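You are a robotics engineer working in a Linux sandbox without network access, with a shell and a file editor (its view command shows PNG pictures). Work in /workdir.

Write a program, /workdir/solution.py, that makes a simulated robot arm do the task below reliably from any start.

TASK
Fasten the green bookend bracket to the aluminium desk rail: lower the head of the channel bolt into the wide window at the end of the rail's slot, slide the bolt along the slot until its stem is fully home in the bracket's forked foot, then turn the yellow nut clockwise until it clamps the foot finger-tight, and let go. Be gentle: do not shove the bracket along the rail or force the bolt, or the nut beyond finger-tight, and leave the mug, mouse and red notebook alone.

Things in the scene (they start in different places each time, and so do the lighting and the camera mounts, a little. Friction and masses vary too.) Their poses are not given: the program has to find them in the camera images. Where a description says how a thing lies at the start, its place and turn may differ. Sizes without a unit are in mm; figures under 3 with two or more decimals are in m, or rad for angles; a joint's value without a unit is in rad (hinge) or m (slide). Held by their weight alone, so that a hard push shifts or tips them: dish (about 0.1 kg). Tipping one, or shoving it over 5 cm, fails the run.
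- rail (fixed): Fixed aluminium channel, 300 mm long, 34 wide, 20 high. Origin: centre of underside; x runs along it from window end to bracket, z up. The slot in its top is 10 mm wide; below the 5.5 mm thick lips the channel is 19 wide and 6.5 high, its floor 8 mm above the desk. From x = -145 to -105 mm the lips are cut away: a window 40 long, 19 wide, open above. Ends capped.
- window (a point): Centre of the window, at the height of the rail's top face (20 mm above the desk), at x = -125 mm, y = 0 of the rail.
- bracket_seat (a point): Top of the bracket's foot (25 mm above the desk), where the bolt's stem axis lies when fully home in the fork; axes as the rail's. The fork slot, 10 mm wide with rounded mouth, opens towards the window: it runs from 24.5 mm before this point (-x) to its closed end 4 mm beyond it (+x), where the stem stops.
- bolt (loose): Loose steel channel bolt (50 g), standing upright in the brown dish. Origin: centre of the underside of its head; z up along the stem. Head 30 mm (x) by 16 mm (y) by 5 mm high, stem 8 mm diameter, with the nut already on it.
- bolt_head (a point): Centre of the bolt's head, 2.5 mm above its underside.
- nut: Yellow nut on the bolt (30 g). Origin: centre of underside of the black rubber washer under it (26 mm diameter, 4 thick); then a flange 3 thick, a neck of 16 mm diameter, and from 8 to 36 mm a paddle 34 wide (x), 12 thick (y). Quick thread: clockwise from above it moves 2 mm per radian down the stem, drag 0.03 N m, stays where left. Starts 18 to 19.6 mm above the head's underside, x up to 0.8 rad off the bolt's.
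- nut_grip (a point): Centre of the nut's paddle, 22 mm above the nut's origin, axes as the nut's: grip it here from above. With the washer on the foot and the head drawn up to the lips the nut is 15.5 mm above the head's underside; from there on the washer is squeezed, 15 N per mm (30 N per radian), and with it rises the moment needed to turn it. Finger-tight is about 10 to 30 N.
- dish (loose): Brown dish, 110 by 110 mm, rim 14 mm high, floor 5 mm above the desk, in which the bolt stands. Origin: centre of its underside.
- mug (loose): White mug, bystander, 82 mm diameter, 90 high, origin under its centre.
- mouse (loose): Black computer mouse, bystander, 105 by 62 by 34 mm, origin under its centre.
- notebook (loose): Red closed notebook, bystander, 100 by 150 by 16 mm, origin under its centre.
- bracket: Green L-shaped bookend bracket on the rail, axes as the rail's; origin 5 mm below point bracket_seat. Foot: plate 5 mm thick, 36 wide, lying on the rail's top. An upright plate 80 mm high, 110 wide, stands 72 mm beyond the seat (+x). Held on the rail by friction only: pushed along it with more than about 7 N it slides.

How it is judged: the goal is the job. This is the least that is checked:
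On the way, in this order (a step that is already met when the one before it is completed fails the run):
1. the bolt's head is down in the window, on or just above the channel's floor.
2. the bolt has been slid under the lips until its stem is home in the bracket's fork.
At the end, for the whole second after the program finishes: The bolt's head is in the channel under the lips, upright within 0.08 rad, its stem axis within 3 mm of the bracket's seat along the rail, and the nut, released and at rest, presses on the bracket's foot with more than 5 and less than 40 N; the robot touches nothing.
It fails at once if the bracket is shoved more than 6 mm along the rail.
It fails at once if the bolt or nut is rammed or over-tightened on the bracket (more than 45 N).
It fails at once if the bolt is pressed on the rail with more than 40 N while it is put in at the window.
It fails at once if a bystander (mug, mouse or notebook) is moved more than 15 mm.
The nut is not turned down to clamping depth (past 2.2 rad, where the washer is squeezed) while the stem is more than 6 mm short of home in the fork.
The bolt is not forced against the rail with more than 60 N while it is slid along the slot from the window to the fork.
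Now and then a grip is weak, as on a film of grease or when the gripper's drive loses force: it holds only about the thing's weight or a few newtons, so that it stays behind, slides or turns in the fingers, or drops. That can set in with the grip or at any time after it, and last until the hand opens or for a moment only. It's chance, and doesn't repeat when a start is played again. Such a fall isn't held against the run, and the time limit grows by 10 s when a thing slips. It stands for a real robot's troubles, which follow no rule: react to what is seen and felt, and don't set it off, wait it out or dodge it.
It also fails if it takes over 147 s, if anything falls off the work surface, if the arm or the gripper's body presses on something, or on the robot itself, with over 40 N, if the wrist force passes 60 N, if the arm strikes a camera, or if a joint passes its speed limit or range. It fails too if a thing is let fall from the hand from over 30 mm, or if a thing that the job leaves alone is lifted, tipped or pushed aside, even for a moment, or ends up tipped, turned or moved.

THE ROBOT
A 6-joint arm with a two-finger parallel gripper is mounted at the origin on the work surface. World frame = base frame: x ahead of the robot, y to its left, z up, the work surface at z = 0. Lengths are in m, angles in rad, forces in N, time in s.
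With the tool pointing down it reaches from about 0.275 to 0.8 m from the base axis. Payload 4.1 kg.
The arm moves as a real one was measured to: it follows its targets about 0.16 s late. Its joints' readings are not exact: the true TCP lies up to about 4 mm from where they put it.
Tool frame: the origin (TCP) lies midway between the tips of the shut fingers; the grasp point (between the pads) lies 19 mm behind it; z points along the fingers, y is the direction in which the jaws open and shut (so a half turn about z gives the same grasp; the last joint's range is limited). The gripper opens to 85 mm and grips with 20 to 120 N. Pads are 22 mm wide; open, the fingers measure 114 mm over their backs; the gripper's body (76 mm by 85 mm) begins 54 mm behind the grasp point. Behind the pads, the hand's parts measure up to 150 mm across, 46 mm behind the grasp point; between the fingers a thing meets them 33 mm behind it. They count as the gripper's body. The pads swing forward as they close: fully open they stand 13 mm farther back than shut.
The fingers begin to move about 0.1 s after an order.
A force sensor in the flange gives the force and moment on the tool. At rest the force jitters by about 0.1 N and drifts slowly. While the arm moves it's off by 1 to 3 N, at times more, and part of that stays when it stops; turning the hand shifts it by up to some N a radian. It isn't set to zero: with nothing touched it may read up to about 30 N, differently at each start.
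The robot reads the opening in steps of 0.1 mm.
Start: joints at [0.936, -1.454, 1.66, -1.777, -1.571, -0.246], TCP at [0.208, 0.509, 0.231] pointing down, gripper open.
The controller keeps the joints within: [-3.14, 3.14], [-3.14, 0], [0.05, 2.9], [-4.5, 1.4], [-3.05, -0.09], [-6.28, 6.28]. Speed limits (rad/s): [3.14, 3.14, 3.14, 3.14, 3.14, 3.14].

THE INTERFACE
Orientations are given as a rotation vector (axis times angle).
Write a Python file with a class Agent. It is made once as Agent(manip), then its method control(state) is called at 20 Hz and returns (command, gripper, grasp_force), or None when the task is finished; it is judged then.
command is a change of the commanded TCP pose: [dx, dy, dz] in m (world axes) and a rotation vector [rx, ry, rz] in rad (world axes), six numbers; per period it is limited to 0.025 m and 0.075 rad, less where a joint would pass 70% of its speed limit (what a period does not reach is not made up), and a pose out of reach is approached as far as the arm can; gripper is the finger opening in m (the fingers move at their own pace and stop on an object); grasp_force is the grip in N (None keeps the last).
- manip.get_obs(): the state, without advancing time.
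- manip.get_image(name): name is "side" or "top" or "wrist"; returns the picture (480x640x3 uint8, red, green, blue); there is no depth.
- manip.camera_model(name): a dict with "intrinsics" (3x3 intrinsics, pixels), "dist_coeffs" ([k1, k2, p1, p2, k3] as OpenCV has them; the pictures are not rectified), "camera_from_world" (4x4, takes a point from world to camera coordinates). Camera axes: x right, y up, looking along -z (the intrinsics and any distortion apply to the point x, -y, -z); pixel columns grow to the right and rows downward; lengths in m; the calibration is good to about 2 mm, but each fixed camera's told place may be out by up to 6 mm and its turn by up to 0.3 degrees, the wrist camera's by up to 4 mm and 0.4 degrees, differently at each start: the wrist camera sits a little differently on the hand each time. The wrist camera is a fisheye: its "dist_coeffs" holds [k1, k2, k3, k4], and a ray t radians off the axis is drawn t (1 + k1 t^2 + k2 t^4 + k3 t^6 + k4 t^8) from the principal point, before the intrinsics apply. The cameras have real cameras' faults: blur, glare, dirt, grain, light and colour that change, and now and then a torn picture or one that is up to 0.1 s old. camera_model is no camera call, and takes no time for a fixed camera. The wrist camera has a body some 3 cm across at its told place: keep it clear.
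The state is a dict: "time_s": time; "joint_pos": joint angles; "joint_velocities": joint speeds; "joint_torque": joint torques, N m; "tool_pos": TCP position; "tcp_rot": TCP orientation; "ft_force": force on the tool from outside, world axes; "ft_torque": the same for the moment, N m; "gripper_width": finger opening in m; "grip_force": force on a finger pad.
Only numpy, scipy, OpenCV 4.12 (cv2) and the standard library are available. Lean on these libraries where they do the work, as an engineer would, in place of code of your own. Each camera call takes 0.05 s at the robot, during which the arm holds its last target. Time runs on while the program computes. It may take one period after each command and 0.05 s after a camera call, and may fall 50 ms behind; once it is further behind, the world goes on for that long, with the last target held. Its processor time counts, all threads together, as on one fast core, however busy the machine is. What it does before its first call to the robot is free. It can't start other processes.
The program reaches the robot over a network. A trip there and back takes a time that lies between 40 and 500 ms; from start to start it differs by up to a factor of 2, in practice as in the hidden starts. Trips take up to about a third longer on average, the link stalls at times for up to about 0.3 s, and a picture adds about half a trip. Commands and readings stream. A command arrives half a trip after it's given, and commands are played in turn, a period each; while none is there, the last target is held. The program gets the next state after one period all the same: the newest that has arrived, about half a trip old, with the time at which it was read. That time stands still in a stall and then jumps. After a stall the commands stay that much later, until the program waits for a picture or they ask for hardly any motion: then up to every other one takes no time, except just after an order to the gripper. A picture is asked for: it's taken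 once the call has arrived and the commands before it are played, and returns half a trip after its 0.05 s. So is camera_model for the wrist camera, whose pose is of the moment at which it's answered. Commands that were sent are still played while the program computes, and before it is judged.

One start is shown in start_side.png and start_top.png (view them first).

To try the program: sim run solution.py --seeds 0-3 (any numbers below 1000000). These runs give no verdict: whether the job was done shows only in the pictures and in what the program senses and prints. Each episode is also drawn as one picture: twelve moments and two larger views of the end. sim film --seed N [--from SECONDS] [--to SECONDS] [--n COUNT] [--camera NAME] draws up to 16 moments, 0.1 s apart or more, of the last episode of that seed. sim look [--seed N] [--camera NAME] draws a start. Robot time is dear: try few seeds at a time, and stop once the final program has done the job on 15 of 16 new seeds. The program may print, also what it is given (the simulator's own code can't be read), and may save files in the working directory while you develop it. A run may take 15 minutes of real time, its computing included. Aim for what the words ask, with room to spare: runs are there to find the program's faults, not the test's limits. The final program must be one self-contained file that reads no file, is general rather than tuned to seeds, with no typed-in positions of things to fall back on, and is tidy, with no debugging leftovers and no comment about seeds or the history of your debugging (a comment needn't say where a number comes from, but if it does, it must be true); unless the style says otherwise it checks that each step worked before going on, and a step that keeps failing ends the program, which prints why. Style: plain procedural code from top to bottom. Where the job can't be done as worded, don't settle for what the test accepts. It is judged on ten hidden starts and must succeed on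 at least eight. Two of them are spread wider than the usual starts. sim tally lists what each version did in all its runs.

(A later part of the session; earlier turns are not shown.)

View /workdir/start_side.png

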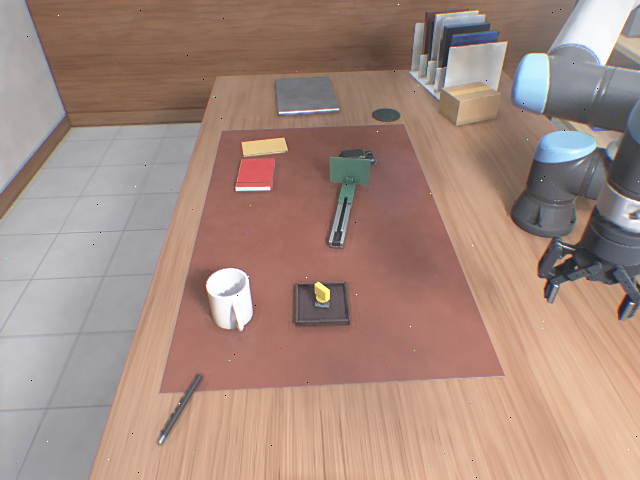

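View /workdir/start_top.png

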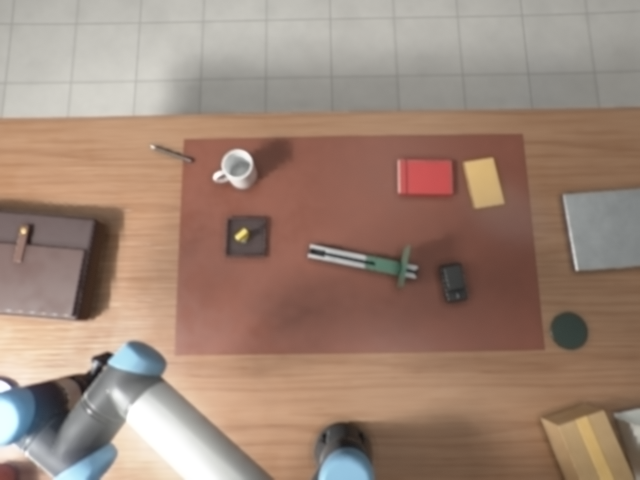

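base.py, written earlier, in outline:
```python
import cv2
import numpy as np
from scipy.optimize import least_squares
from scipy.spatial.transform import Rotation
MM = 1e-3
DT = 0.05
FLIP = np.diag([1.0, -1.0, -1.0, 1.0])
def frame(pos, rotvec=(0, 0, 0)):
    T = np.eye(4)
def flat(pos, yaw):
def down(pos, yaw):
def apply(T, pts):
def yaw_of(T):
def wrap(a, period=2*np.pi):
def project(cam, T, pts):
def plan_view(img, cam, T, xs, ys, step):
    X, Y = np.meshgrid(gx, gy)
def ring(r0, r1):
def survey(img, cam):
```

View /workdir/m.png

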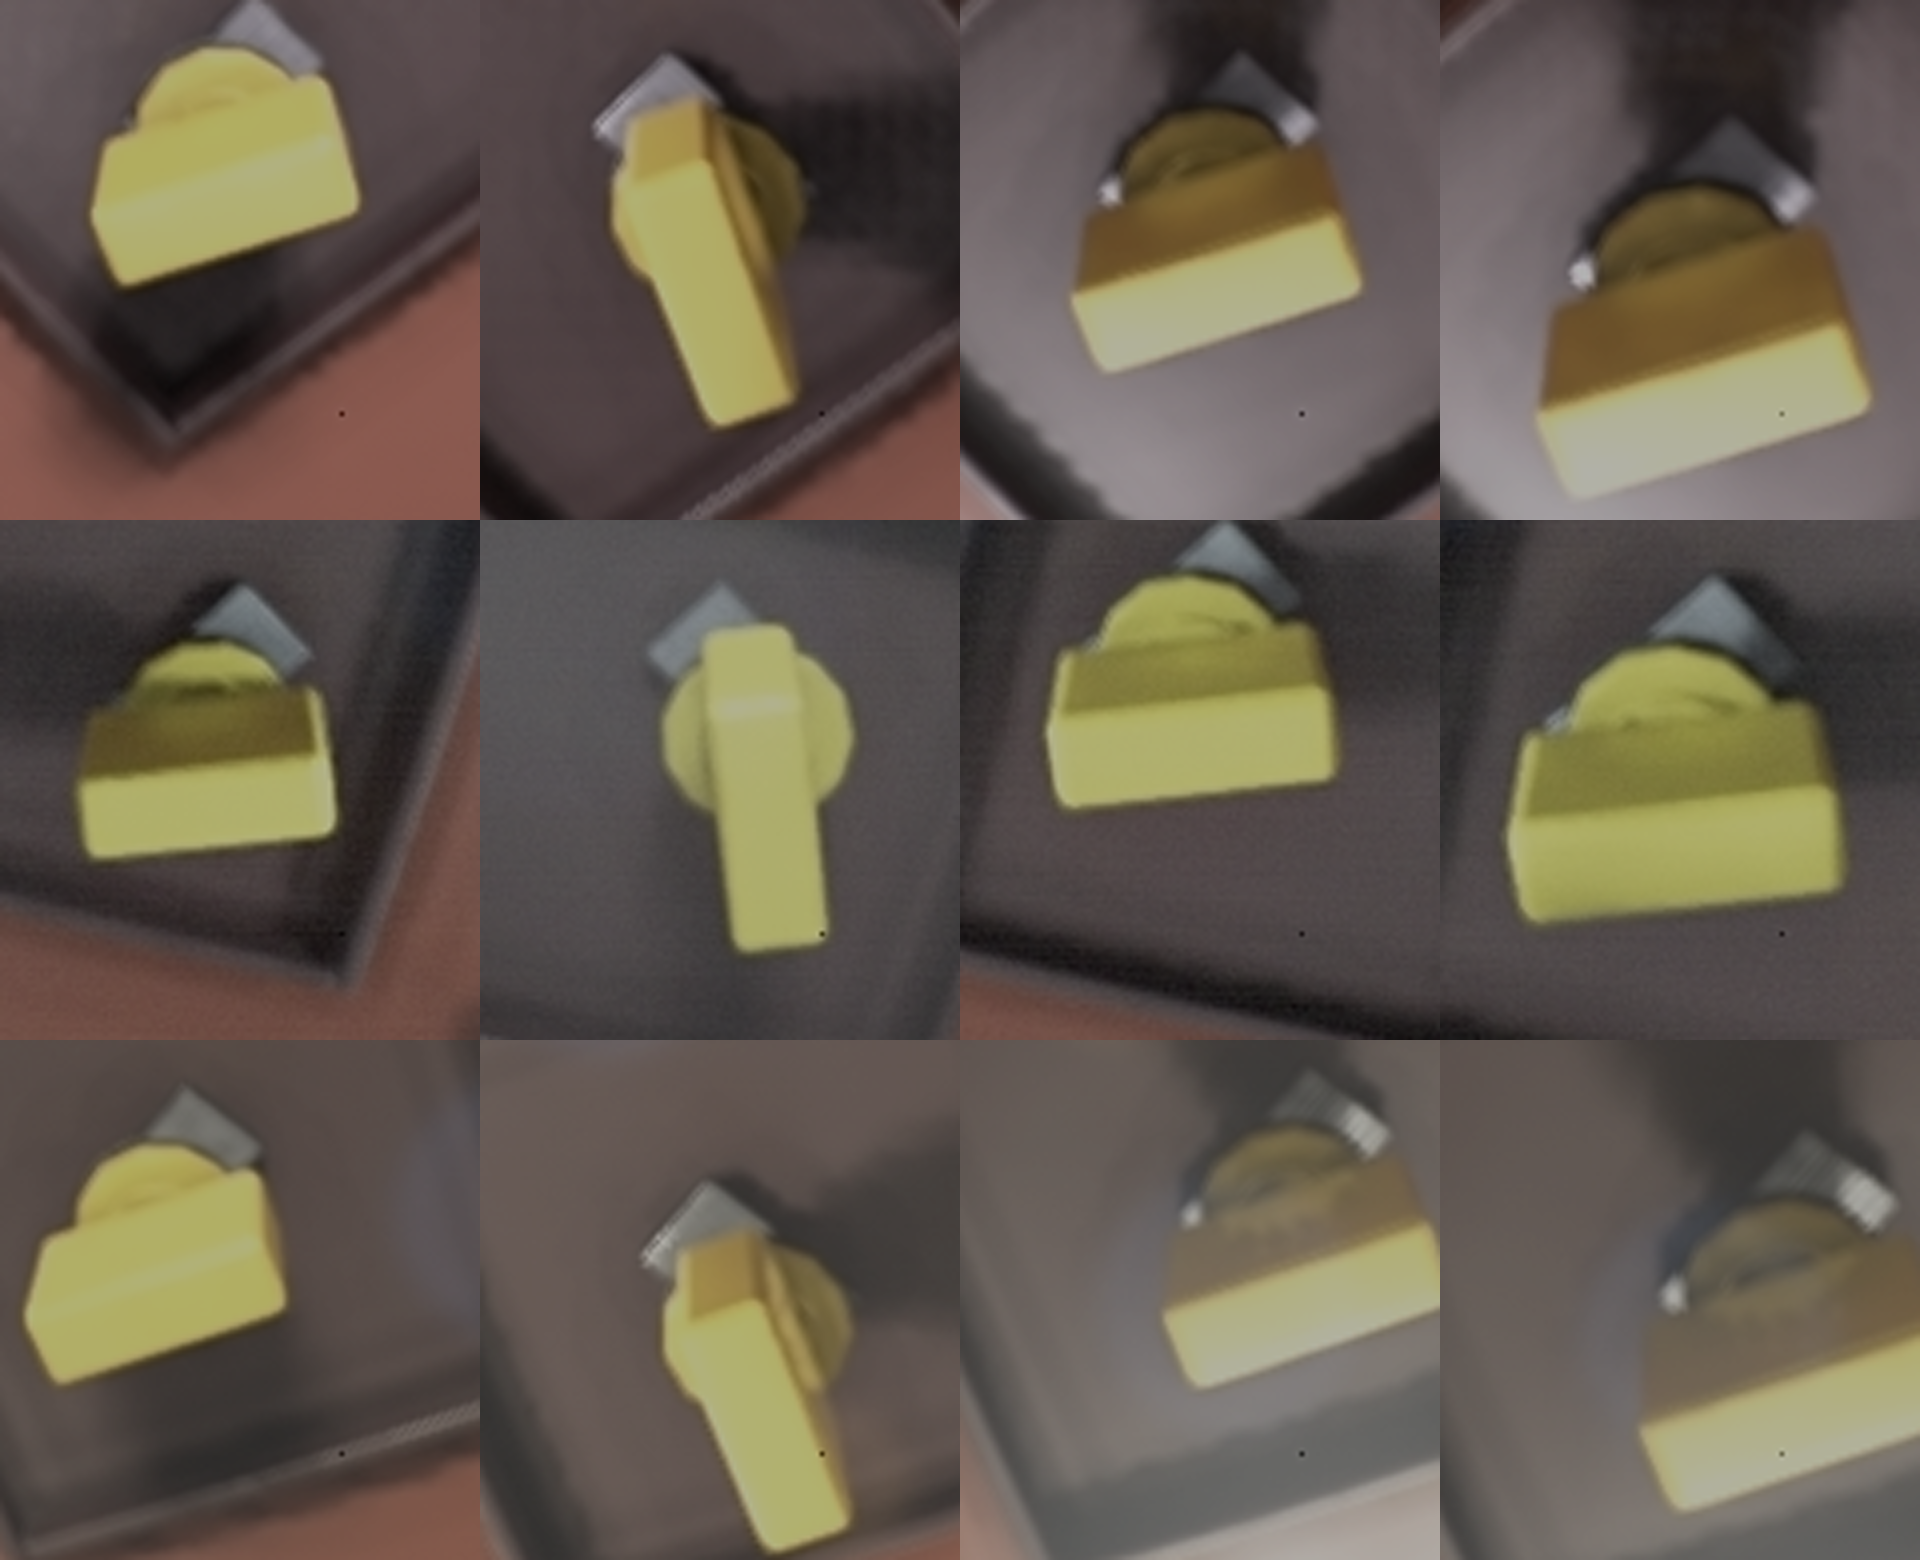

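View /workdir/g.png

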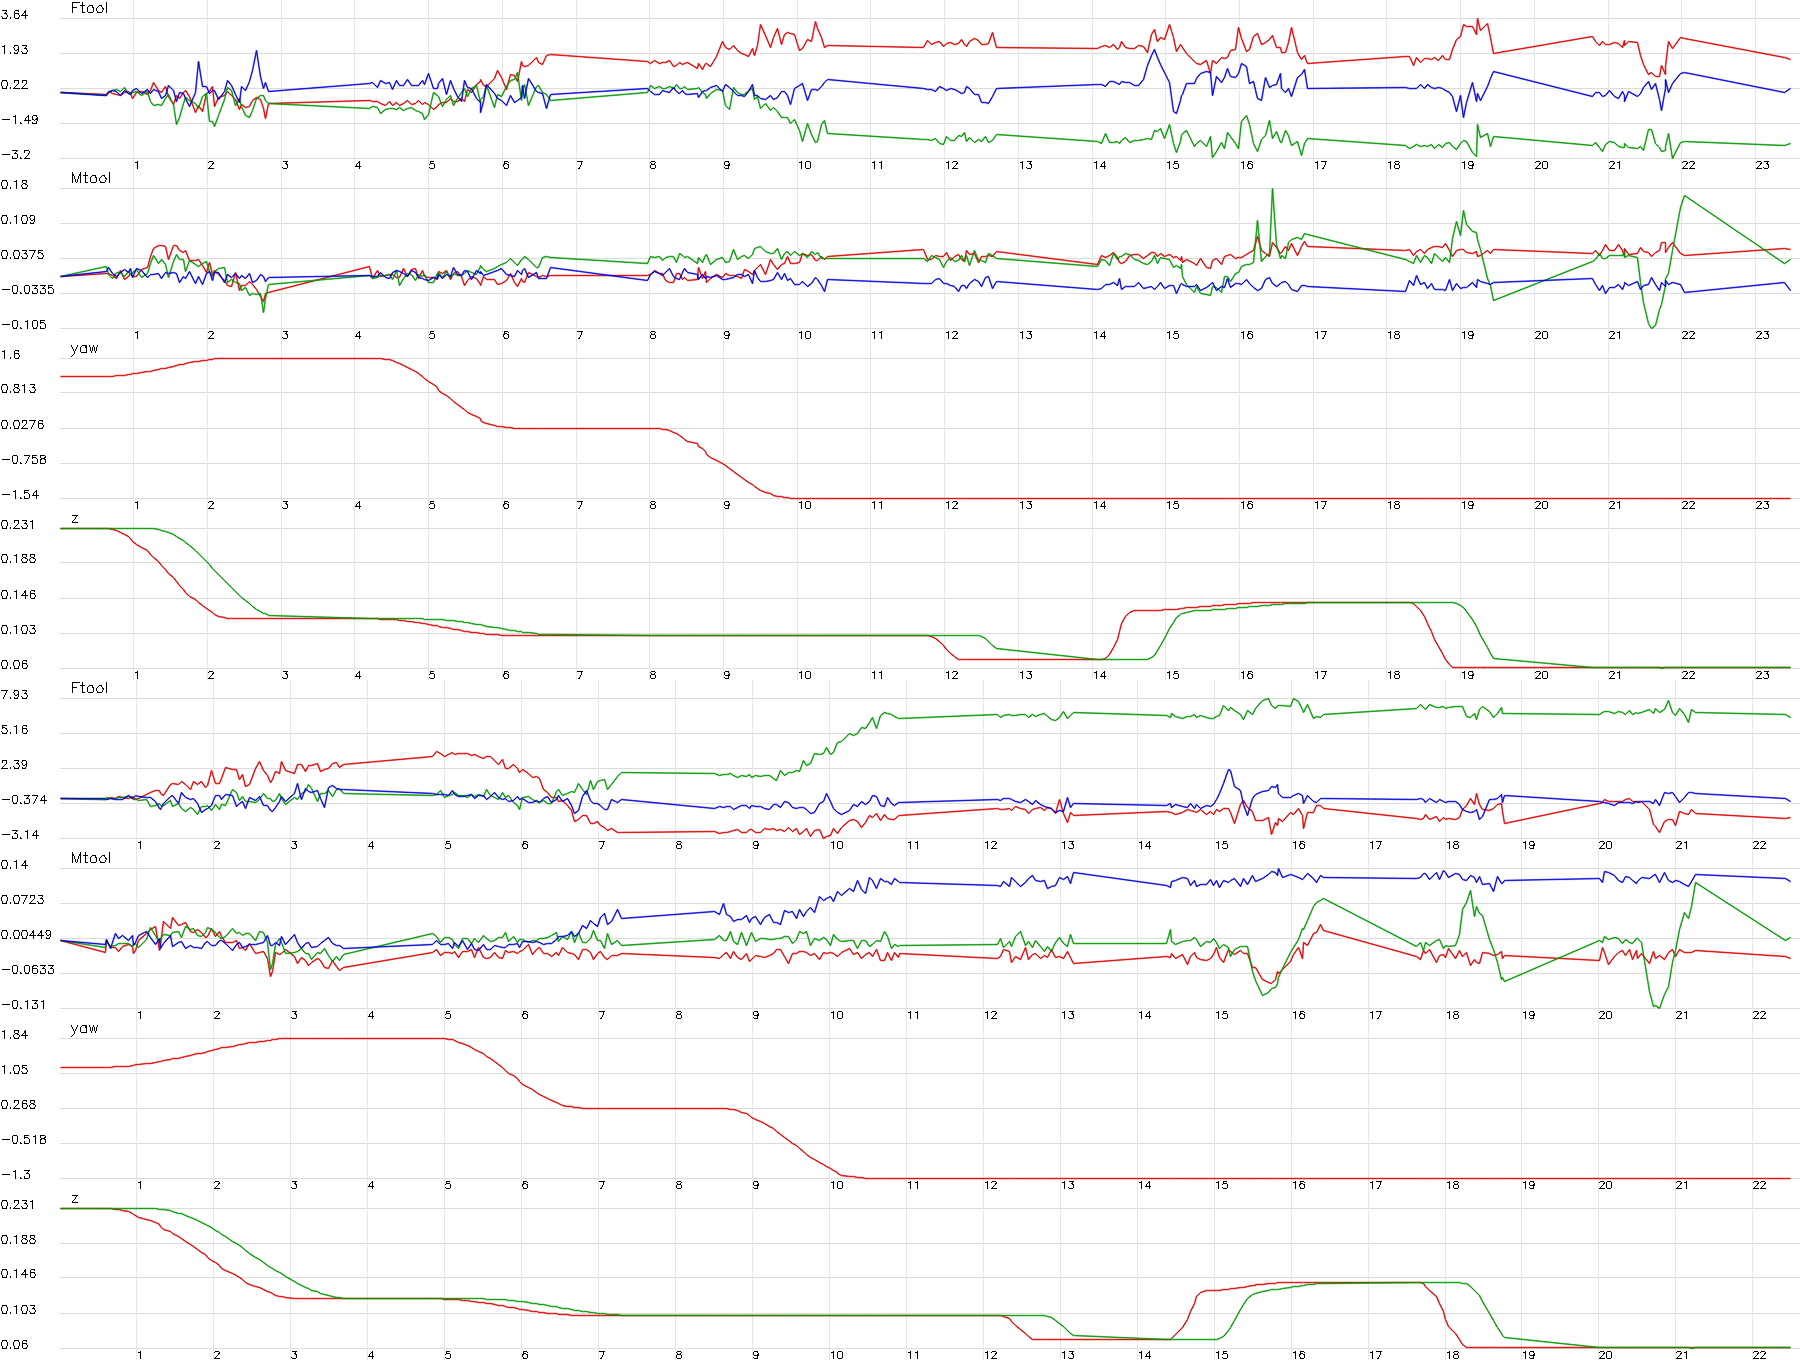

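```bash
cd /workdir; cat > vis.py <<'E'
from base import *
from types import SimpleNamespace
from itertools import product
inv=np.linalg.inv
robot=SimpleNamespace()

def box(hx, hy, z0, z1):
    return np.array(list(product((-hx, hx), (-hy, hy), (z0, z1)))) * MM

def disc(r, z0, z1):
    return np.array([(r*np.cos(a), r*np.sin(a), z) for a in np.arange(20)*np.pi/10 for z in (z0, z1)]) * MM

PADDLE, FLANGE, WASHER, HEAD = box(16, 5, 9, 35), disc(12, 5, 6), disc(13, 0, 7), box(15, 8, 0, 5)

def to_camera(view, T, mount=None):
    return inv(view.hand @ (robot.mount if mount is None else mount)) @ T

def unmasked(uv):
    u, v = uv.T
    return (u > 8) & (u < 632) & (v > 8) & (v < np.where(abs(u - 320) < 95, 430, 310))

def silhouette(C, solid, others=(), margin=1.0):
    uv = project(robot.lens, C, solid).astype(np.float32)
    hull = cv2.convexHull(uv, returnPoints=False).ravel()
    pts, normals = [], []
    for i, j in zip(hull, np.roll(hull, -1)):
        d = uv[j] - uv[i]
        length = np.hypot(*d)
        n = int(length / 2)
        for k in (np.arange(n) + 0.5) / max(n, 1):
            pts.append(solid[i] + k * (solid[j] - solid[i]))
            normals.append((d[1] / length, -d[0] / length))
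    pts, normals = np.array(pts), np.array(normals)
    keep = np.ones(len(pts), bool)
    uv = project(robot.lens, C, pts)
    for other in others:
        cover = cv2.convexHull(project(robot.lens, C, other).astype(np.float32))
        keep &= [cv2.pointPolygonTest(cover, tuple(p), True) < -margin for p in uv]
    return pts[keep], normals[keep]

def nut_edges(C):
    parts = [silhouette(C, PADDLE, [FLANGE], 2), silhouette(C, FLANGE, [PADDLE], 2)]
    return [np.vstack(x) for x in zip(*parts)]

def straight_edges(C, segments):
    eye = inv(C)[:3, 3]
    pts, along, out = [], [], []
    for x0, y0, x1, y1, z, nx, ny in segments:
        if nx and (eye[0] - x0 * MM) * nx > 0.005:
            continue
        for side in (1, -1):
            a, b = np.array([[x0, y0*side, z], [x1, y1*side, z]]) * MM
            n = 6 if nx else int(abs(x1 - x0) / 3)
            pts += list(np.linspace(a, b, n))
            along += [(b - a) / np.linalg.norm(b-a) * MM] * n
            out += [(nx * MM, ny * side * MM, 0)] * n
    pts = np.array(pts)
    uv = project(robot.lens, C, pts)
    t = project(robot.lens, C, pts + along) - uv
    normals = t[:, ::-1] * (1, -1) / np.linalg.norm(t, axis=1)[:, None]
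    normals *= np.sign(np.sum(normals * (project(robot.lens, C, pts + out) - uv), 1))[:, None]
    return pts, normals

def rail_edges(C, seat):
    s=seat/MM
    return straight_edges(C, [(-147, 17, s-30, 17, 20, 0, 1), (-142, 9.5, -108, 9.5, 20, 0, -1), (-102, 5, s-30, 5, 20, 0, -1),
        (-150, 11, -150, 15.5, 20, -1, 0), (-105, 6, -105, 8.3, 20, -1, 0)])

def fork_edges(C):
    return straight_edges(C, [(-16, 5, 2, 5, 25, 0, -1), (4, 0.2, 4, 3.3, 25, -1, 0), (-16,18,40,18,25,0,1), (-80, 17, -30, 17, 20, 0, 1), (-80, 5, -30, 5, 20, 0, -1)])

def yellowness(img):
    r, g, b = cv2.split(img)
    return g - b - 0.25 * abs(r - g)

def profiles(img, uv, normals, steps):
    p = (uv[:, None] + normals[:, None] * steps[:, None]).astype(np.float32)
    return cv2.remap(img, p, None, cv2.INTER_LINEAR, borderMode=cv2.BORDER_REPLICATE)

def match(thing, view, reach):
    C = to_camera(view, thing.pose)
    pts, normals = thing.edges(C)
    uv = project(robot.lens, C, pts)
    keep = unmasked(uv)
    pts, normals, uv = pts[keep], normals[keep], uv[keep]
    scale = robot.lens["intrinsics"][0, 0] / np.linalg.norm(apply(C, pts), axis=1)
    steps = np.arange(-reach - 1, reach + 1.01, 0.25)
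    start = uv + normals * (thing.skin * scale)[:, None]
    prof = profiles(getattr(view, thing.channel), start, normals, steps)
    drop = prof[:, :-8] - prof[:, 8:]
    if thing.channel=='yellow' and reach<=2:
        prof = profiles(view.img, start, normals, steps)
        drop = np.linalg.norm(prof[:, :-8] - prof[:, 8:],axis=2)*(drop>2)
    top=drop.max(1)
    w = np.maximum(drop - 0.75*top[:,None], 0)*(abs(np.arange(drop.shape[1])-drop.argmax(1)[:,None])<=6)+1e-9
    offset = (w * steps[4:-4]).sum(1) / w.sum(1)
    ok = top > 5
    return SimpleNamespace(view=view, pts=pts[ok], normals=normals[ok], uv=(start + normals*offset[:, None])[ok], scale=scale[ok], tried=len(pts))

def nudge(T, x):
    return T @ frame(x[:3], x[3:6])

MOUNT_SIGMA=np.array([2.5e-3]*3+[0.005]*3)
def adjust(things, reaches, calibrate=False):
    def errors(m, pose, skin, mount):
        uv = project(robot.lens, to_camera(m.view, pose, mount), m.pts)
        return np.sum((m.uv - uv) * m.normals, 1) - skin * m.scale
    def unpack(x):
        mount = nudge(robot.told_mount, x[-6:] * MOUNT_SIGMA) if calibrate else robot.mount
        return mount, [(nudge(t.guess, x[7*i:7*i+6] * t.sigma), t.round + x[7*i+6] * 0.2*MM) for i, t in enumerate(things)]
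    def residuals(x):
        mount, fits = unpack(x)
        e = np.concatenate([errors(m, *fit, mount) for t, fit in zip(things, fits) for m in t.matches])
        return np.r_[np.arcsinh(e/0.5)*0.5, x]
    x = np.zeros(7*len(things) + 6*calibrate)
    for reach in reaches:
        for t in things:
            t.matches = [match(t, v, reach) for v in t.views]
        x = least_squares(residuals, x, method='lm', x_scale='jac', ftol=1e-3).x
        robot.mount, fits = unpack(x)
        for t, fit in zip(things, fits):
            t.pose, t.skin = fit
    for t in things:
        t.err=[errors(m, t.pose, t.skin, robot.mount) for m in t.matches]
        t.quality = [np.sum(abs(e) < 1) / max(m.tried,1) for e,m in zip(t.err,t.matches)]

def make_view(img, hand):
    img = cv2.GaussianBlur(img.astype(np.float32), (0, 0), 0.7)
    return SimpleNamespace(img=img, hand=hand, grey=img[..., 1].copy(), yellow=yellowness(img))

def thing(pose, edges, channel, sigma, rnd=0):
    return SimpleNamespace(pose=pose, guess=pose, edges=edges, channel=channel, sigma=np.array(sigma), round=rnd, skin=rnd, views=[])

def spot_rail(view, rough):
    tpl = np.full((56, 104), 0.3, np.float32)
    tpl[11:45, 14:] = 1
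    tpl[19:37, 14:59] = 0.0
    tpl[23:33, 14:] = 0.0
    tpl=cv2.GaussianBlur(tpl,(0,0),1)
    best = (-1,)
    for a in np.arange(-0.12, 0.121, 0.015):
        T = rough @ flat((0, 0, 0.02), a)
        v = plan_view(view.grey, robot.lens, to_camera(view, T), (-0.288, 0), (-0.064, 0.064), MM)
        _, s, _, (i, j) = cv2.minMaxLoc(cv2.matchTemplate(v, tpl, cv2.TM_CCOEFF_NORMED))
        if s > best[0]:
            best = (s, T @ frame(((i - 288 + 13.5 + 150) * MM, (j - 64 + 27.5) * MM, -0.02)))
    s, pose = best
    v = plan_view(view.img, robot.lens, to_camera(view, pose @ frame((0, 0, 0.025))), (-0.104, 0.104), (-0.016, 0.016), MM)
    green = (v[..., 1] - v[..., 0])[np.r_[2:8, 24:30]].mean(0)
    step = np.convolve(green, np.r_[np.ones(10), -np.ones(10)]/10, 'valid')
    return s, pose, (np.argmax(step) + 9.5 - 104 + 24) * MM, step.max()

def spot_nut(view, rough):
    n=cv2.connectedComponentsWithStats((view.yellow>22).astype(np.uint8))
    count,labels,stats,centres=n
    at=project(robot.lens,to_camera(view,np.eye(4)),[rough])[0]
    cands=[k for k in range(1,count) if 800<stats[k,4]<9000]
    k=min(cands,key=lambda k:np.linalg.norm(centres[k]-at))
    mask=labels==k
    best=(-1,)
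    for yaw in np.arange(0,np.pi,np.pi/24):
        T=flat((rough[0],rough[1],0.024),yaw)
        for _ in range(3):
            C=to_camera(view,T)
            drawn=np.zeros(mask.shape,np.uint8)
            for s in (box(17,6,8,36),disc(13,4,7)):
                cv2.fillConvexPoly(drawn,cv2.convexHull(np.round(project(robot.lens,C,s)).astype(np.int32)),1)
            m=cv2.moments(drawn)
            p=project(robot.lens,C,[(0,0,.02),(MM,0,.02),(0,MM,.02)])
            d=np.linalg.solve((p[1:]-p[0]).T,centres[k]-np.array([m['m10'],m['m01']])/m['m00'])*MM
            T=T@frame((*d,0))
        iou=np.sum(drawn&mask)/np.sum(drawn|mask)
        if iou>best[0]: best=(iou,T)
    return best

def head_scores(nut_pose, views, qs):
    S=[]
    for q in qs:
        head=apply(flat((0,0,-(19.6-2*q)*MM),q),HEAD)
        row=[]
        for v in views:
            C=to_camera(v,nut_pose)
            pts,normals=silhouette(C,head,[box(17,6,8,36),WASHER],2.5)
            if len(pts)==0: row.append(0); continue
            prof=profiles(v.img,project(robot.lens,C,pts),normals,np.array([-1.,1.]))
            row.append(np.sqrt(np.linalg.norm(prof[:,0]-prof[:,1],axis=1)).sum()/(len(pts)+5))
        S.append(row)
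    return np.array(S)

def draw(t,view,z=3,crop=None):
    im=cv2.resize(view.img[...,::-1].clip(0,255).astype(np.uint8),None,fx=z,fy=z,interpolation=cv2.INTER_CUBIC)
    for m,e in zip(t.matches,t.err):
        if m.view is view:
            for p,ee in zip(m.uv,e): cv2.circle(im,tuple(np.round((p+.5)*z-.5).astype(int)),1,(255,0,0) if abs(ee)<1 else (0,0,255),-1)
    return im
E
cat > t3.py <<'E'
from vis import *
import pickle,glob,time
np.set_printoptions(precision=2,suppress=True,linewidth=170)
rows=[];rr=[]
for j,f in enumerate(sorted(glob.glob('d/c1_*'))):
    top,pics,log=pickle.load(open(f,'rb'))
    n0,_,best,_=survey(*top)
    V=[make_view(p[1],frame(p[3]['tool_pos'],p[3]['tcp_rot'])) for p in pics]
    robot.lens=pics[0][2]; robot.mount=robot.told_mount=inv(V[0].hand)@inv(robot.lens['camera_from_world'])
    t=time.time()
    s,pose,seat,g=spot_rail(V[4],flat((*best[2],0),best[1])); print('rail',s,pose[:3,3]*1e3,yaw_of(pose),seat,g,time.time()-t)
    rail=thing(pose,lambda C:rail_edges(C,seat),'grey',[.01,.01,.003,.005,.005,.05]); rail.views=V[4:]
    fork=thing(pose@frame((seat,0,0)),fork_edges,'grey',[.01,.01,.003,.005,.005,.05]); fork.views=[V[4],V[6]]
    t=time.time();iou,T=spot_nut(V[0],(*n0,.045)); print('nut',iou,T[:3,3]*1e3,yaw_of(T),time.time()-t)
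    nut=thing(T,nut_edges,'yellow',[.01,.01,.003,.005,.005,.2],MM); nut.views=V[:4]
    t=time.time();adjust([rail,fork,nut],[10,6,3,2,2],True); print(time.time()-t)
    d=inv(robot.told_mount)@robot.mount; print('mount',d[:3,3]*1e3,Rotation.from_matrix(d[:3,:3]).as_rotvec()*1e3)
    for th in (rail,fork,nut): print(th.pose[:3,3]*1e3,Rotation.from_matrix(th.pose[:3,:3]).as_euler('xyz')*1e3,th.skin*1e3,np.array(th.quality),np.array([np.median(abs(e)) for e in th.err]))
    print((inv(rail.pose)@fork.pose)[:3,3]*1e3)
    t=time.time();qs=np.arange(-1.5,1.6,.02);S=head_scores(nut.pose,nut.views,qs);print('q',qs[S.argmax(0)],qs[S.sum(1).argmax()],time.time()-t);print(S.sum(1)[::3])
    rows.append(np.hstack([draw(nut,v)[600:1050,750:1200] for v in nut.views]))
    rr.append(np.hstack([draw(rail,V[5],2)[:,500:800],draw(fork,V[6],2)[:,500:800]]))
cv2.imwrite('m.png',np.vstack(rows));cv2.imwrite('g.png',np.hstack(rr))
E
python3 t3.py
```

View /workdir/m.png

View /workdir/g.png

```text
rail 0.934914231300354 [460.6  -30.25   0.  ] -1.4981853071795865 0.0075 27.875424815714357 0.0204012393951416
nut 0.9686221009549796 [378.71 315.52  24.  ] 0.39269908169872414 0.043274879455566406
0.3131728172302246
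mount [-1.7  -0.86 -0.67] [ 9.12 -5.65 -9.5 ]
[459.63 -33.38   0.98] [    2.32     5.27 -1513.89] 0.2524817777640519 [0.98 0.97 0.72] [0.21 0.34 0.76]
[459.88 -38.54   0.19] [    0.16     1.47 -1513.86] 0.2255926792792581 [1.   0.93] [0.14 0.3 ]
[378.22 316.44  23.36] [  1.14  -0.41 347.94] 0.9708242078303807 [0.97 0.79 0.8  0.78] [0.18 0.43 0.16 0.33]
[ 5.17 -0.04 -0.76]
q [0.44 0.5  0.38 0.28] 0.4400000000000017 0.5417819023132324
[ 6.08  6.11  6.06  6.01  5.76  5.83  5.8   5.84  6.42  6.43  6.69  6.92  7.01  7.36  7.69  8.75  9.48  9.9  10.04 10.3  10.28 10.49 10.43 10.65 10.77 10.97 11.62 12.49
 13.29 14.69 16.18 17.57 18.52 18.43 17.17 14.3  12.27 11.71 11.1  10.74 10.54 10.71 10.75 10.75 10.81 10.76 10.28  9.99  9.25  7.68  6.56  6.5 ]
rail 0.9579480290412903 [637.78  31.34   0.  ] -1.273185307179587 0.0165 25.97825508117676 0.02130913734436035
nut 0.9469976517946997 [493.54 210.89  24.  ] 0.39269908169872414 0.04190635681152344
0.35211777687072754
mount [1.6  1.37 1.01] [  8.22  -3.38 -14.79]
[634.53  25.91   1.02] [    2.3      1.46 -1295.68] 0.47863966007123765 [1. 1. 1.] [0.15 0.2  0.15]
[638.68  10.64   0.54] [    1.02     0.92 -1297.88] 0.44274530129808237 [1. 1.] [0.11 0.14]
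[494.63 213.75  21.69] [  4.43   1.74 366.11] 0.9586881685612823 [0.98 0.96 0.99 0.93] [0.22 0.26 0.18 0.25]
[15.82 -0.16 -0.46]
q [0.64 0.66 0.6  0.62] 0.6200000000000019 0.36654019355773926
[ 6.86  7.01  6.99  6.57  6.28  6.09  6.17  5.85  5.43  5.07  4.82  4.78  4.98  5.32  5.7   6.12  6.08  6.02  7.01  8.    8.61  8.85  8.77  8.66  8.54  8.48  8.24  8.27
  8.47  8.73  9.47 10.64 12.69 15.34 17.98 20.35 19.8  16.82 14.47 12.98 12.03 11.47 11.62 11.39 11.08 10.95 10.97 10.99 10.68 10.4   9.92  8.81]
rail 0.8411955237388611 [579.51 -76.87   0.  ] -1.8131853071795867 0.0315 22.475153076648713 0.0265350341796875
nut 0.958502024291498 [586.85 315.97  24.  ] 0.1308996938995747 0.06352686882019043
0.7048373222351074
mount [-0.72  1.56  1.37] [10.43  2.45 -7.12]
[580.64 -81.6    0.42] [    0.7      4.75 -1808.69] 0.24770734829696198 [1.   1.   0.57] [0.18 0.28 0.8 ]
[ 573.28 -111.37   -0.46] [    0.19     0.63 -1810.35] 0.20168694057606298 [1.   0.96] [0.14 0.17]
[586.05 319.55  22.88] [  0.26   2.16 105.69] 0.9400848898029501 [0.81 0.89 0.81 0.91] [0.35 0.52 0.16 0.17]
[30.67 -0.14 -0.73]
q [0.52 0.58 0.52 0.4 ] 0.5200000000000018 0.48313236236572266
[ 5.75  5.29  5.01  4.88  4.6   4.18  3.81  3.75  3.83  3.98  4.34  5.01  5.67  6.39  7.19  8.09  9.06  9.59  9.68  9.69  9.64  9.6   9.42  9.62  9.9  10.12 10.59 11.26
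 11.63 12.55 13.36 14.   15.14 16.02 16.55 14.68 12.01  9.8   8.6   8.17  7.7   7.44  7.7   7.67  7.96  8.06  8.13  8.13  8.34  7.97  6.86  5.4 ]
```

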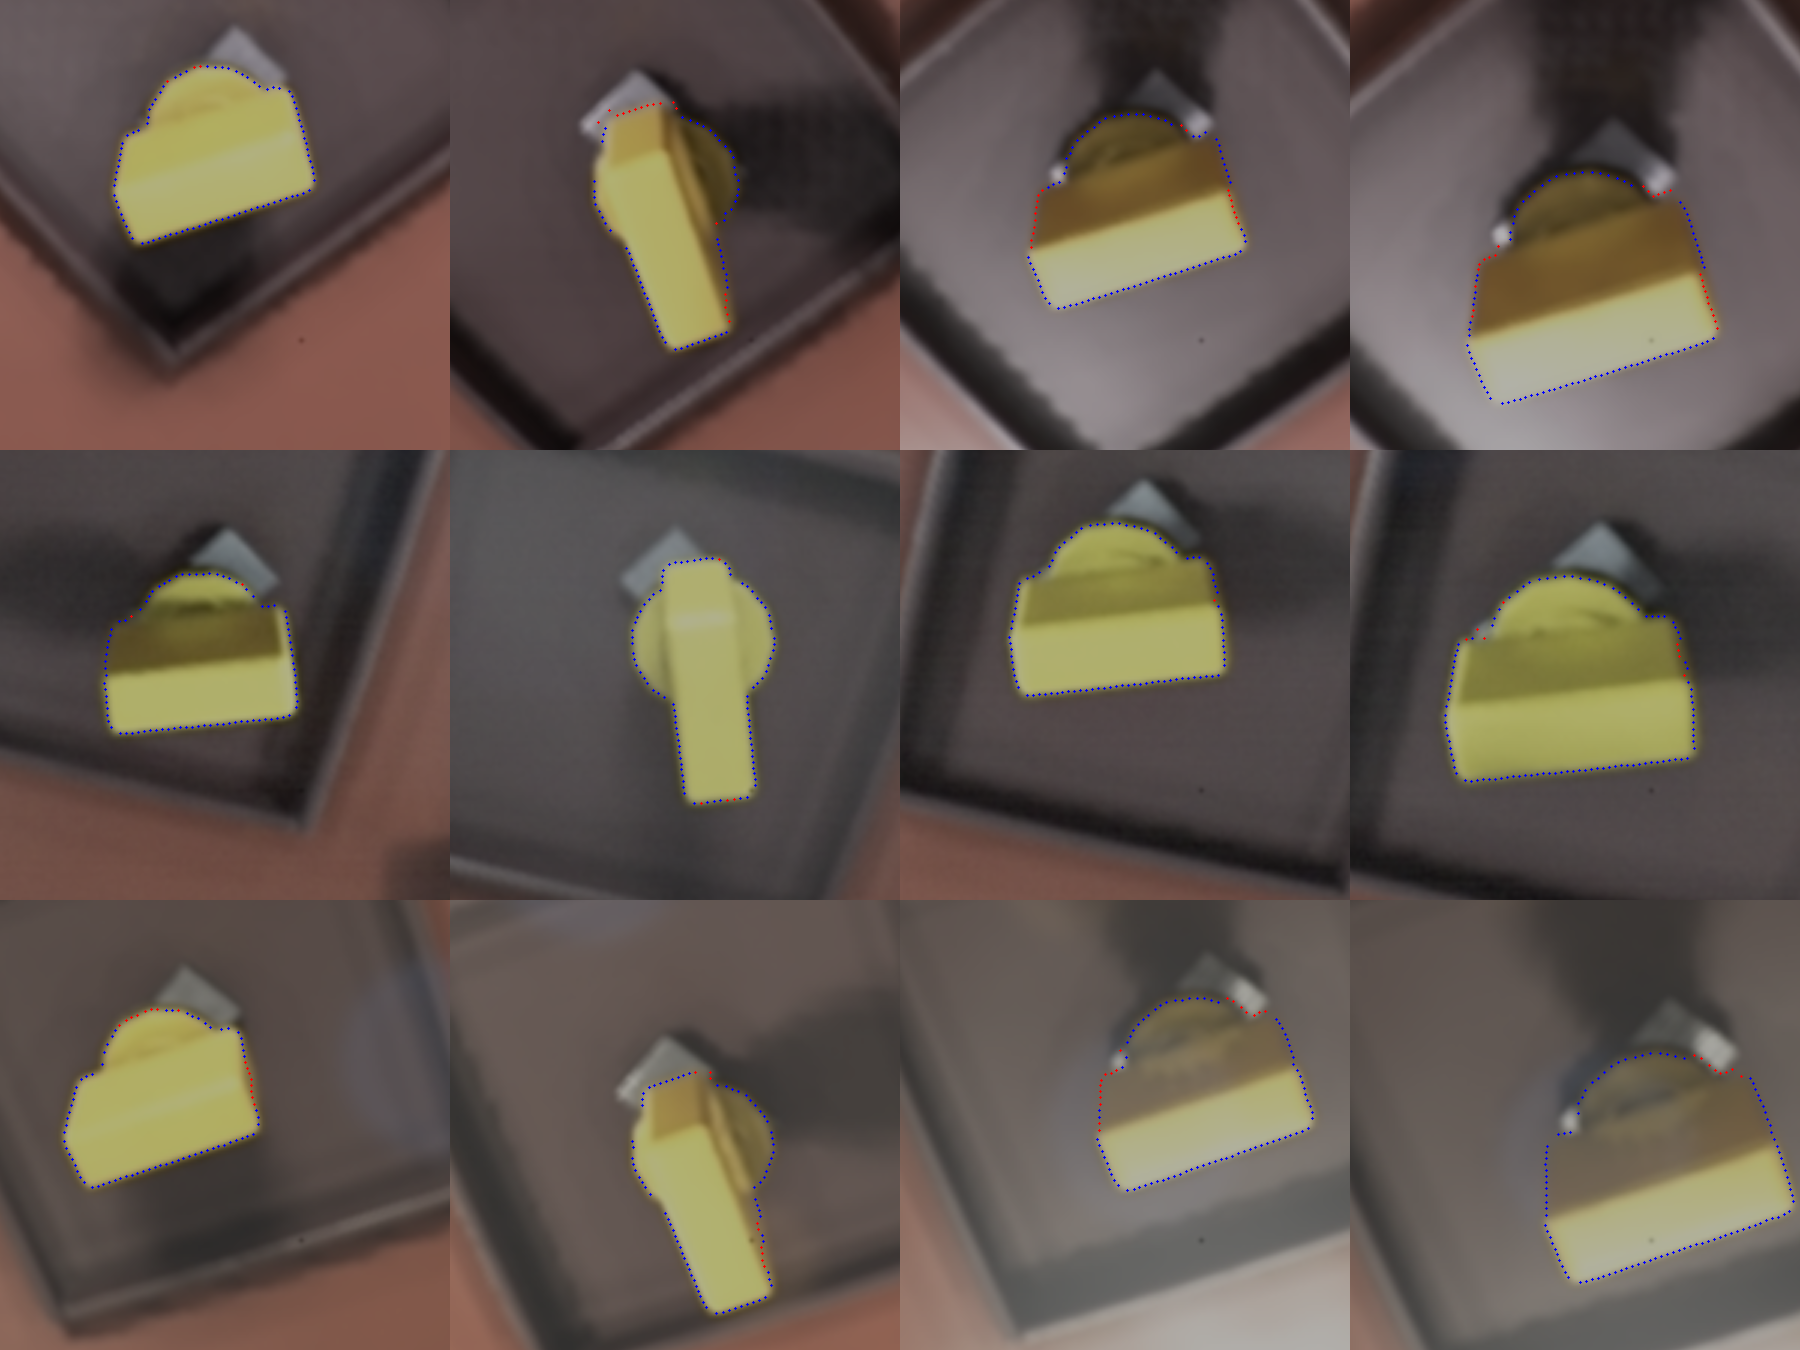

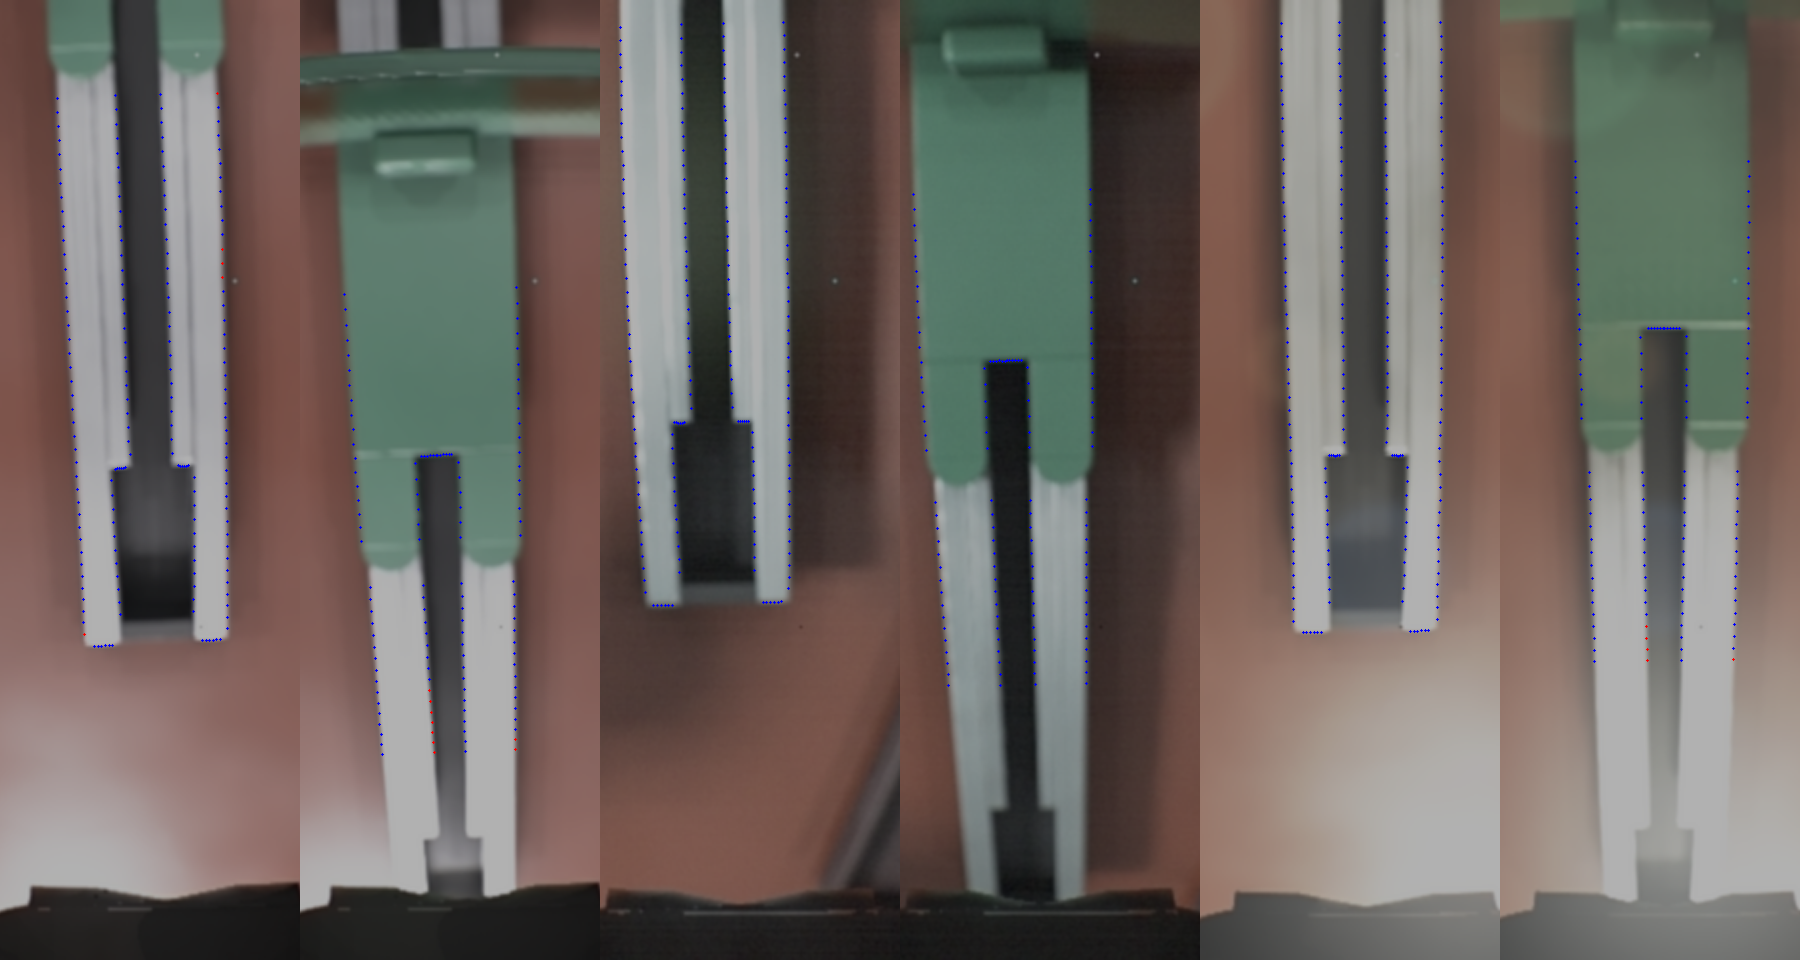

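```bash
cd /workdir; cat > c2.py <<'E'

import pickle,time
np.set_printoptions(precision=2,suppress=True,linewidth=150)
class Agent:
    def __init__(s,m):
        s.m=m; s.g=None; s.log=[]; s.pics=[]; s.tag=''
    def control(s,st):
        s.st=st
        if s.g is None:
            s.pos=np.array(st['tool_pos']); s.yaw=yaw_of(frame(st['tool_pos'],st['tcp_rot'])); s.w=0.085; s.g=s.run()
        s.log.append((st,s.pos.copy(),s.yaw,s.tag))
        r=next(s.g,None)
        if r is None: pickle.dump((s.top,s.pics,s.log),open('/workdir/d/c2_%d.pkl'%(s.id),'wb'))
        return r
    def step(s,d,a=0):
        s.pos=s.pos+d; s.yaw+=a
        return (np.r_[d,0,0,a],s.w,40)
    def move(s,p,yaw=None,v=0.25,w=1.3):
        d=np.array(p)-s.pos; a=0 if yaw is None else yaw-s.yaw
        n=int(max(np.linalg.norm(d)/v*1.57,abs(a)/w*1.57,0.4,np.sqrt(np.linalg.norm(d)*5))/DT)+1
        for k in np.diff((1-np.cos(np.linspace(0,np.pi,n+1)))/2):
            yield s.step(d*k,a*k)
    def wait(s,t):
        for _ in range(round(t/DT)): yield s.step(np.zeros(3))
    def pic(s,name):
        yield from s.wait(0.5)
        img=s.m.get_image('wrist'); s.st=s.m.get_obs()
        s.pics.append((name,img,robot.lens,s.st,s.pos.copy(),s.yaw))
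        return make_view(img,down(s.pos,s.yaw))
    def F(s,n=3): return np.mean([l[0]['ft_force'] for l in s.log[-n:]],0)
    def creep(s,u,dist,lim,v=0.7*MM):
        yield from s.wait(1.2)
        f0=s.F(6); u=np.array(u)
        for _ in range(int(dist/v/DT)):
            yield s.step(u*v*DT)
            if -(s.F()-f0)@u>lim:
                p=s.st['tool_pos'].copy()
                yield from s.wait(1.5)
                print('touch',s.tag,p*1e3,s.pos*1e3,s.st['tool_pos']*1e3,s.F()-f0); return p
        print('no touch'); return s.pos.copy()
    def run(s):
        img=s.m.get_image('top'); cam=s.m.camera_model('top'); s.top=(img,cam)
        robot.lens=s.m.camera_model('wrist'); robot.mount=robot.told_mount=inv(down(s.pos,s.yaw))@inv(robot.lens['camera_from_world'])
        n0,_,best,_=survey(img,cam); s.id=n0[0]*1000
        ry=wrap(best[1]); rough=flat((*best[2],0),ry)
        yield from s.move(apply(rough,(-0.12,0,0.12)),ry+np.pi)
        v=yield from s.pic('init')
        sc,pose,seat,g=spot_rail(v,rough); print(sc,seat,g)
        ry=yaw_of(pose)
        rail=thing(pose,lambda C:rail_edges(C,seat),'grey',[.01,.01,.003,.005,.005,.05])
        fork=thing(pose@frame((seat,0,0)),fork_edges,'grey',[.01,.01,.003,.005,.005,.05])
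        W=apply(pose,(-.125,0,.09)); S=apply(pose,(seat,0,.11))
        for d in ((.02,0,0),(-.02,0,0),(0,.02,0),(0,-.02,0),(0,0,.02),(0,0,-.02)):
            yield from s.move(W+d,ry+np.pi); yield from s.move(W)
            v=yield from s.pic('hyst')
        rail.views.append(v)
        yield from s.move(S); fork.views.append((yield from s.pic('seat')))
        s.tag='rehearse'
        yield from s.move(S,ry); fork.views.append((yield from s.pic('seat')))
        s.tag=''
        yield from s.move(W); rail.views.append((yield from s.pic('win')))
        yield from s.move((*n0,.09)); v=yield from s.pic('nut')
        iou,T=spot_nut(v,(*n0,.045))
        nut=thing(T,nut_edges,'yellow',[.01,.01,.003,.005,.005,.2],MM); nut.views=[v]
        gy=ry+np.pi-.4+wrap(yaw_of(T)-(ry+np.pi-.4),np.pi)
        for y in (gy-1.2,gy+.4):
            yield from s.move((*T[:2,3],.09),y); nut.views.append((yield from s.pic('nut')))
        adjust([rail,fork,nut],[10,6,3,2,2],True)
        d=inv(robot.told_mount)@robot.mount; print('mount',d[:3,3]*1e3,Rotation.from_matrix(d[:3,:3]).as_rotvec()*1e3)
        for th in (rail,fork,nut): print(th.pose[:3,3]*1e3,Rotation.from_matrix(th.pose[:3,:3]).as_euler('xyz')*1e3,th.skin*1e3,np.array(th.quality),np.array([np.median(abs(e)) for e in th.err]))
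        qs=np.arange(-.2,1.1,.02);Sc=head_scores(nut.pose,nut.views,qs);q=qs[Sc.sum(1).argmax()];print('q',qs[Sc.argmax(0)],q)
        gy+=wrap(yaw_of(nut.pose)-gy,np.pi); h=(19.6-2*q)*MM
        G=apply(nut.pose,(0,0,.022))-(0,0,.010)
        s.w=.04
        yield from s.move(G+(0,0,.04),gy); yield from s.move(G,v=.06)
        yield from s.pic('pre'); s.w=0; s.tag='grip'
        yield from s.wait(1); yield from s.pic('grip')
        yield from s.move(G+(0,0,.025),v=.06); yield from s.pic('lift')
        ry=yaw_of(rail.pose); u=np.array([np.cos(ry),np.sin(ry),0])
        P=apply(rail.pose,(-.125,0,.008))+(0,0,h+.012); Q=apply(fork.pose,(0,0,.008))+(0,0,h+.012)
        print('P',P*1e3,'Q',Q*1e3)
        s.tag='carry'
        yield from s.move(P+(0,0,.02),ry+np.pi-q,v=.15); yield from s.pic('above')
        s.tag='insert'
        yield from s.move(P+(0,0,.014)); yield from s.creep((0,0,-1),.004,4,1.5*MM)
        yield from s.move(P+(0,0,.002),v=.005)
        p=yield from s.creep((0,0,-1),.007,3); dz=p[2]-P[2]+.0008
        yield from s.move(P+(0,0,dz)); yield from s.pic('in')
        s.tag='slide'
        yield from s.move(Q-u*.003+(0,0,dz),v=.02); yield from s.pic('slid')
        c=s.pos.copy()
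        for name,d in (('left',(-u[1],u[0],0)),('right',(u[1],-u[0],0)),('down',(0,0,-1)),('up',(0,0,1))):
            s.tag=name; p=yield from s.creep(d,.003,2.5); print((p-c)@d*1e3); yield from s.move(c)
        s.tag='home'
        p=yield from s.creep(u,.005,2.5); print((p-Q)@u*1e3)
        yield from s.move(p-u*.0006); yield from s.pic('home')
        s.tag='turn'; c=s.pos.copy(); a=q
        while a<2.8:
            a+=.02
            z=(max(8.8+19.6-2*a,25) if a<2.05 else 9.5+19.6-2*a)-(8.8+19.6-2*q)
            yield s.step(c+(0,0,z*MM)-s.pos,-.02)
        yield from s.pic('tight'); s.w=.04; s.tag='open'
        yield from s.wait(1); yield from s.move(s.pos+(0,0,.06)); yield from s.pic('end')
E
(cat base.py; sed 1d vis.py; cat c2.py) > p2.py; sim run p2.py --seeds 1; ls d
```

```text
seed 1: ran (114.69 s, 0.45 s of it while the program computed)
  peaks (forces smoothed over 0.04 s; joint_speed as a share of its limit): {'wrist_N': 10.29, 'joint_speed': 0.41}
  printed:
    0.9416854977607727 0.0155 24.356853961944584
    mount [2.32 2.34 1.06] [2.11 0.32 0.46]
    [635.76  27.1    0.18] [    1.08     1.52 -1282.94] 0.5439985652632039 [1. 1.] [0.16 0.13]
    [638.51  11.56   0.23] [    0.55     1.02 -1286.51] 0.4678778309680484 [1. 1.] [0.1 0.1]
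    [494.63 213.57  23.22] [  6.77  -3.25 389.67] 0.838725918589825 [0.97 0.97 0.93] [0.21 0.23 0.16]
    q [0.6  0.5  0.64] 0.6399999999999997
    P [600.27 146.95  38.69] Q [638.51  11.55  38.55]
    no touch
    touch insert [600.37 146.95  39.57] [600.27 146.95  38.97] [600.57 146.96  39.49] [-1.46  0.21  6.89]
    touch left [638.56  14.71  40.02] [639.27  14.9   40.24] [638.74  14.76  39.91] [-4.94 -1.34  1.16]
    0.9484615815169
    touch right [636.18  14.01  40.27] [635.61  13.82  40.24] [636.    13.97  40.39] [ 5.06  1.4  -1.2 ]
    1.5363567526094544
    touch down [637.73  14.41  39.68] [637.66  14.42  39.12] [637.91  14.38  39.6 ] [-1.33  0.29  6.31]
    0.5598429454261935
    touch up [637.49  14.45  41.26] [637.66  14.42  41.99] [637.31  14.47  41.36] [ 1.26 -0.18 -6.59]
    1.0189868841793335
    touch home [638.68  10.86  40.11] [638.94  10.09  40.24] [638.73  10.71  40.07] [-1.8   4.15  0.72]
    0.7077523584731582
seed 1 drawn, picture: /workdir/pics/film_5_1.png
1 run
c1_380.pkl
c1_494.pkl
c1_599.pkl
c2_494.pkl
p0.pkl
```

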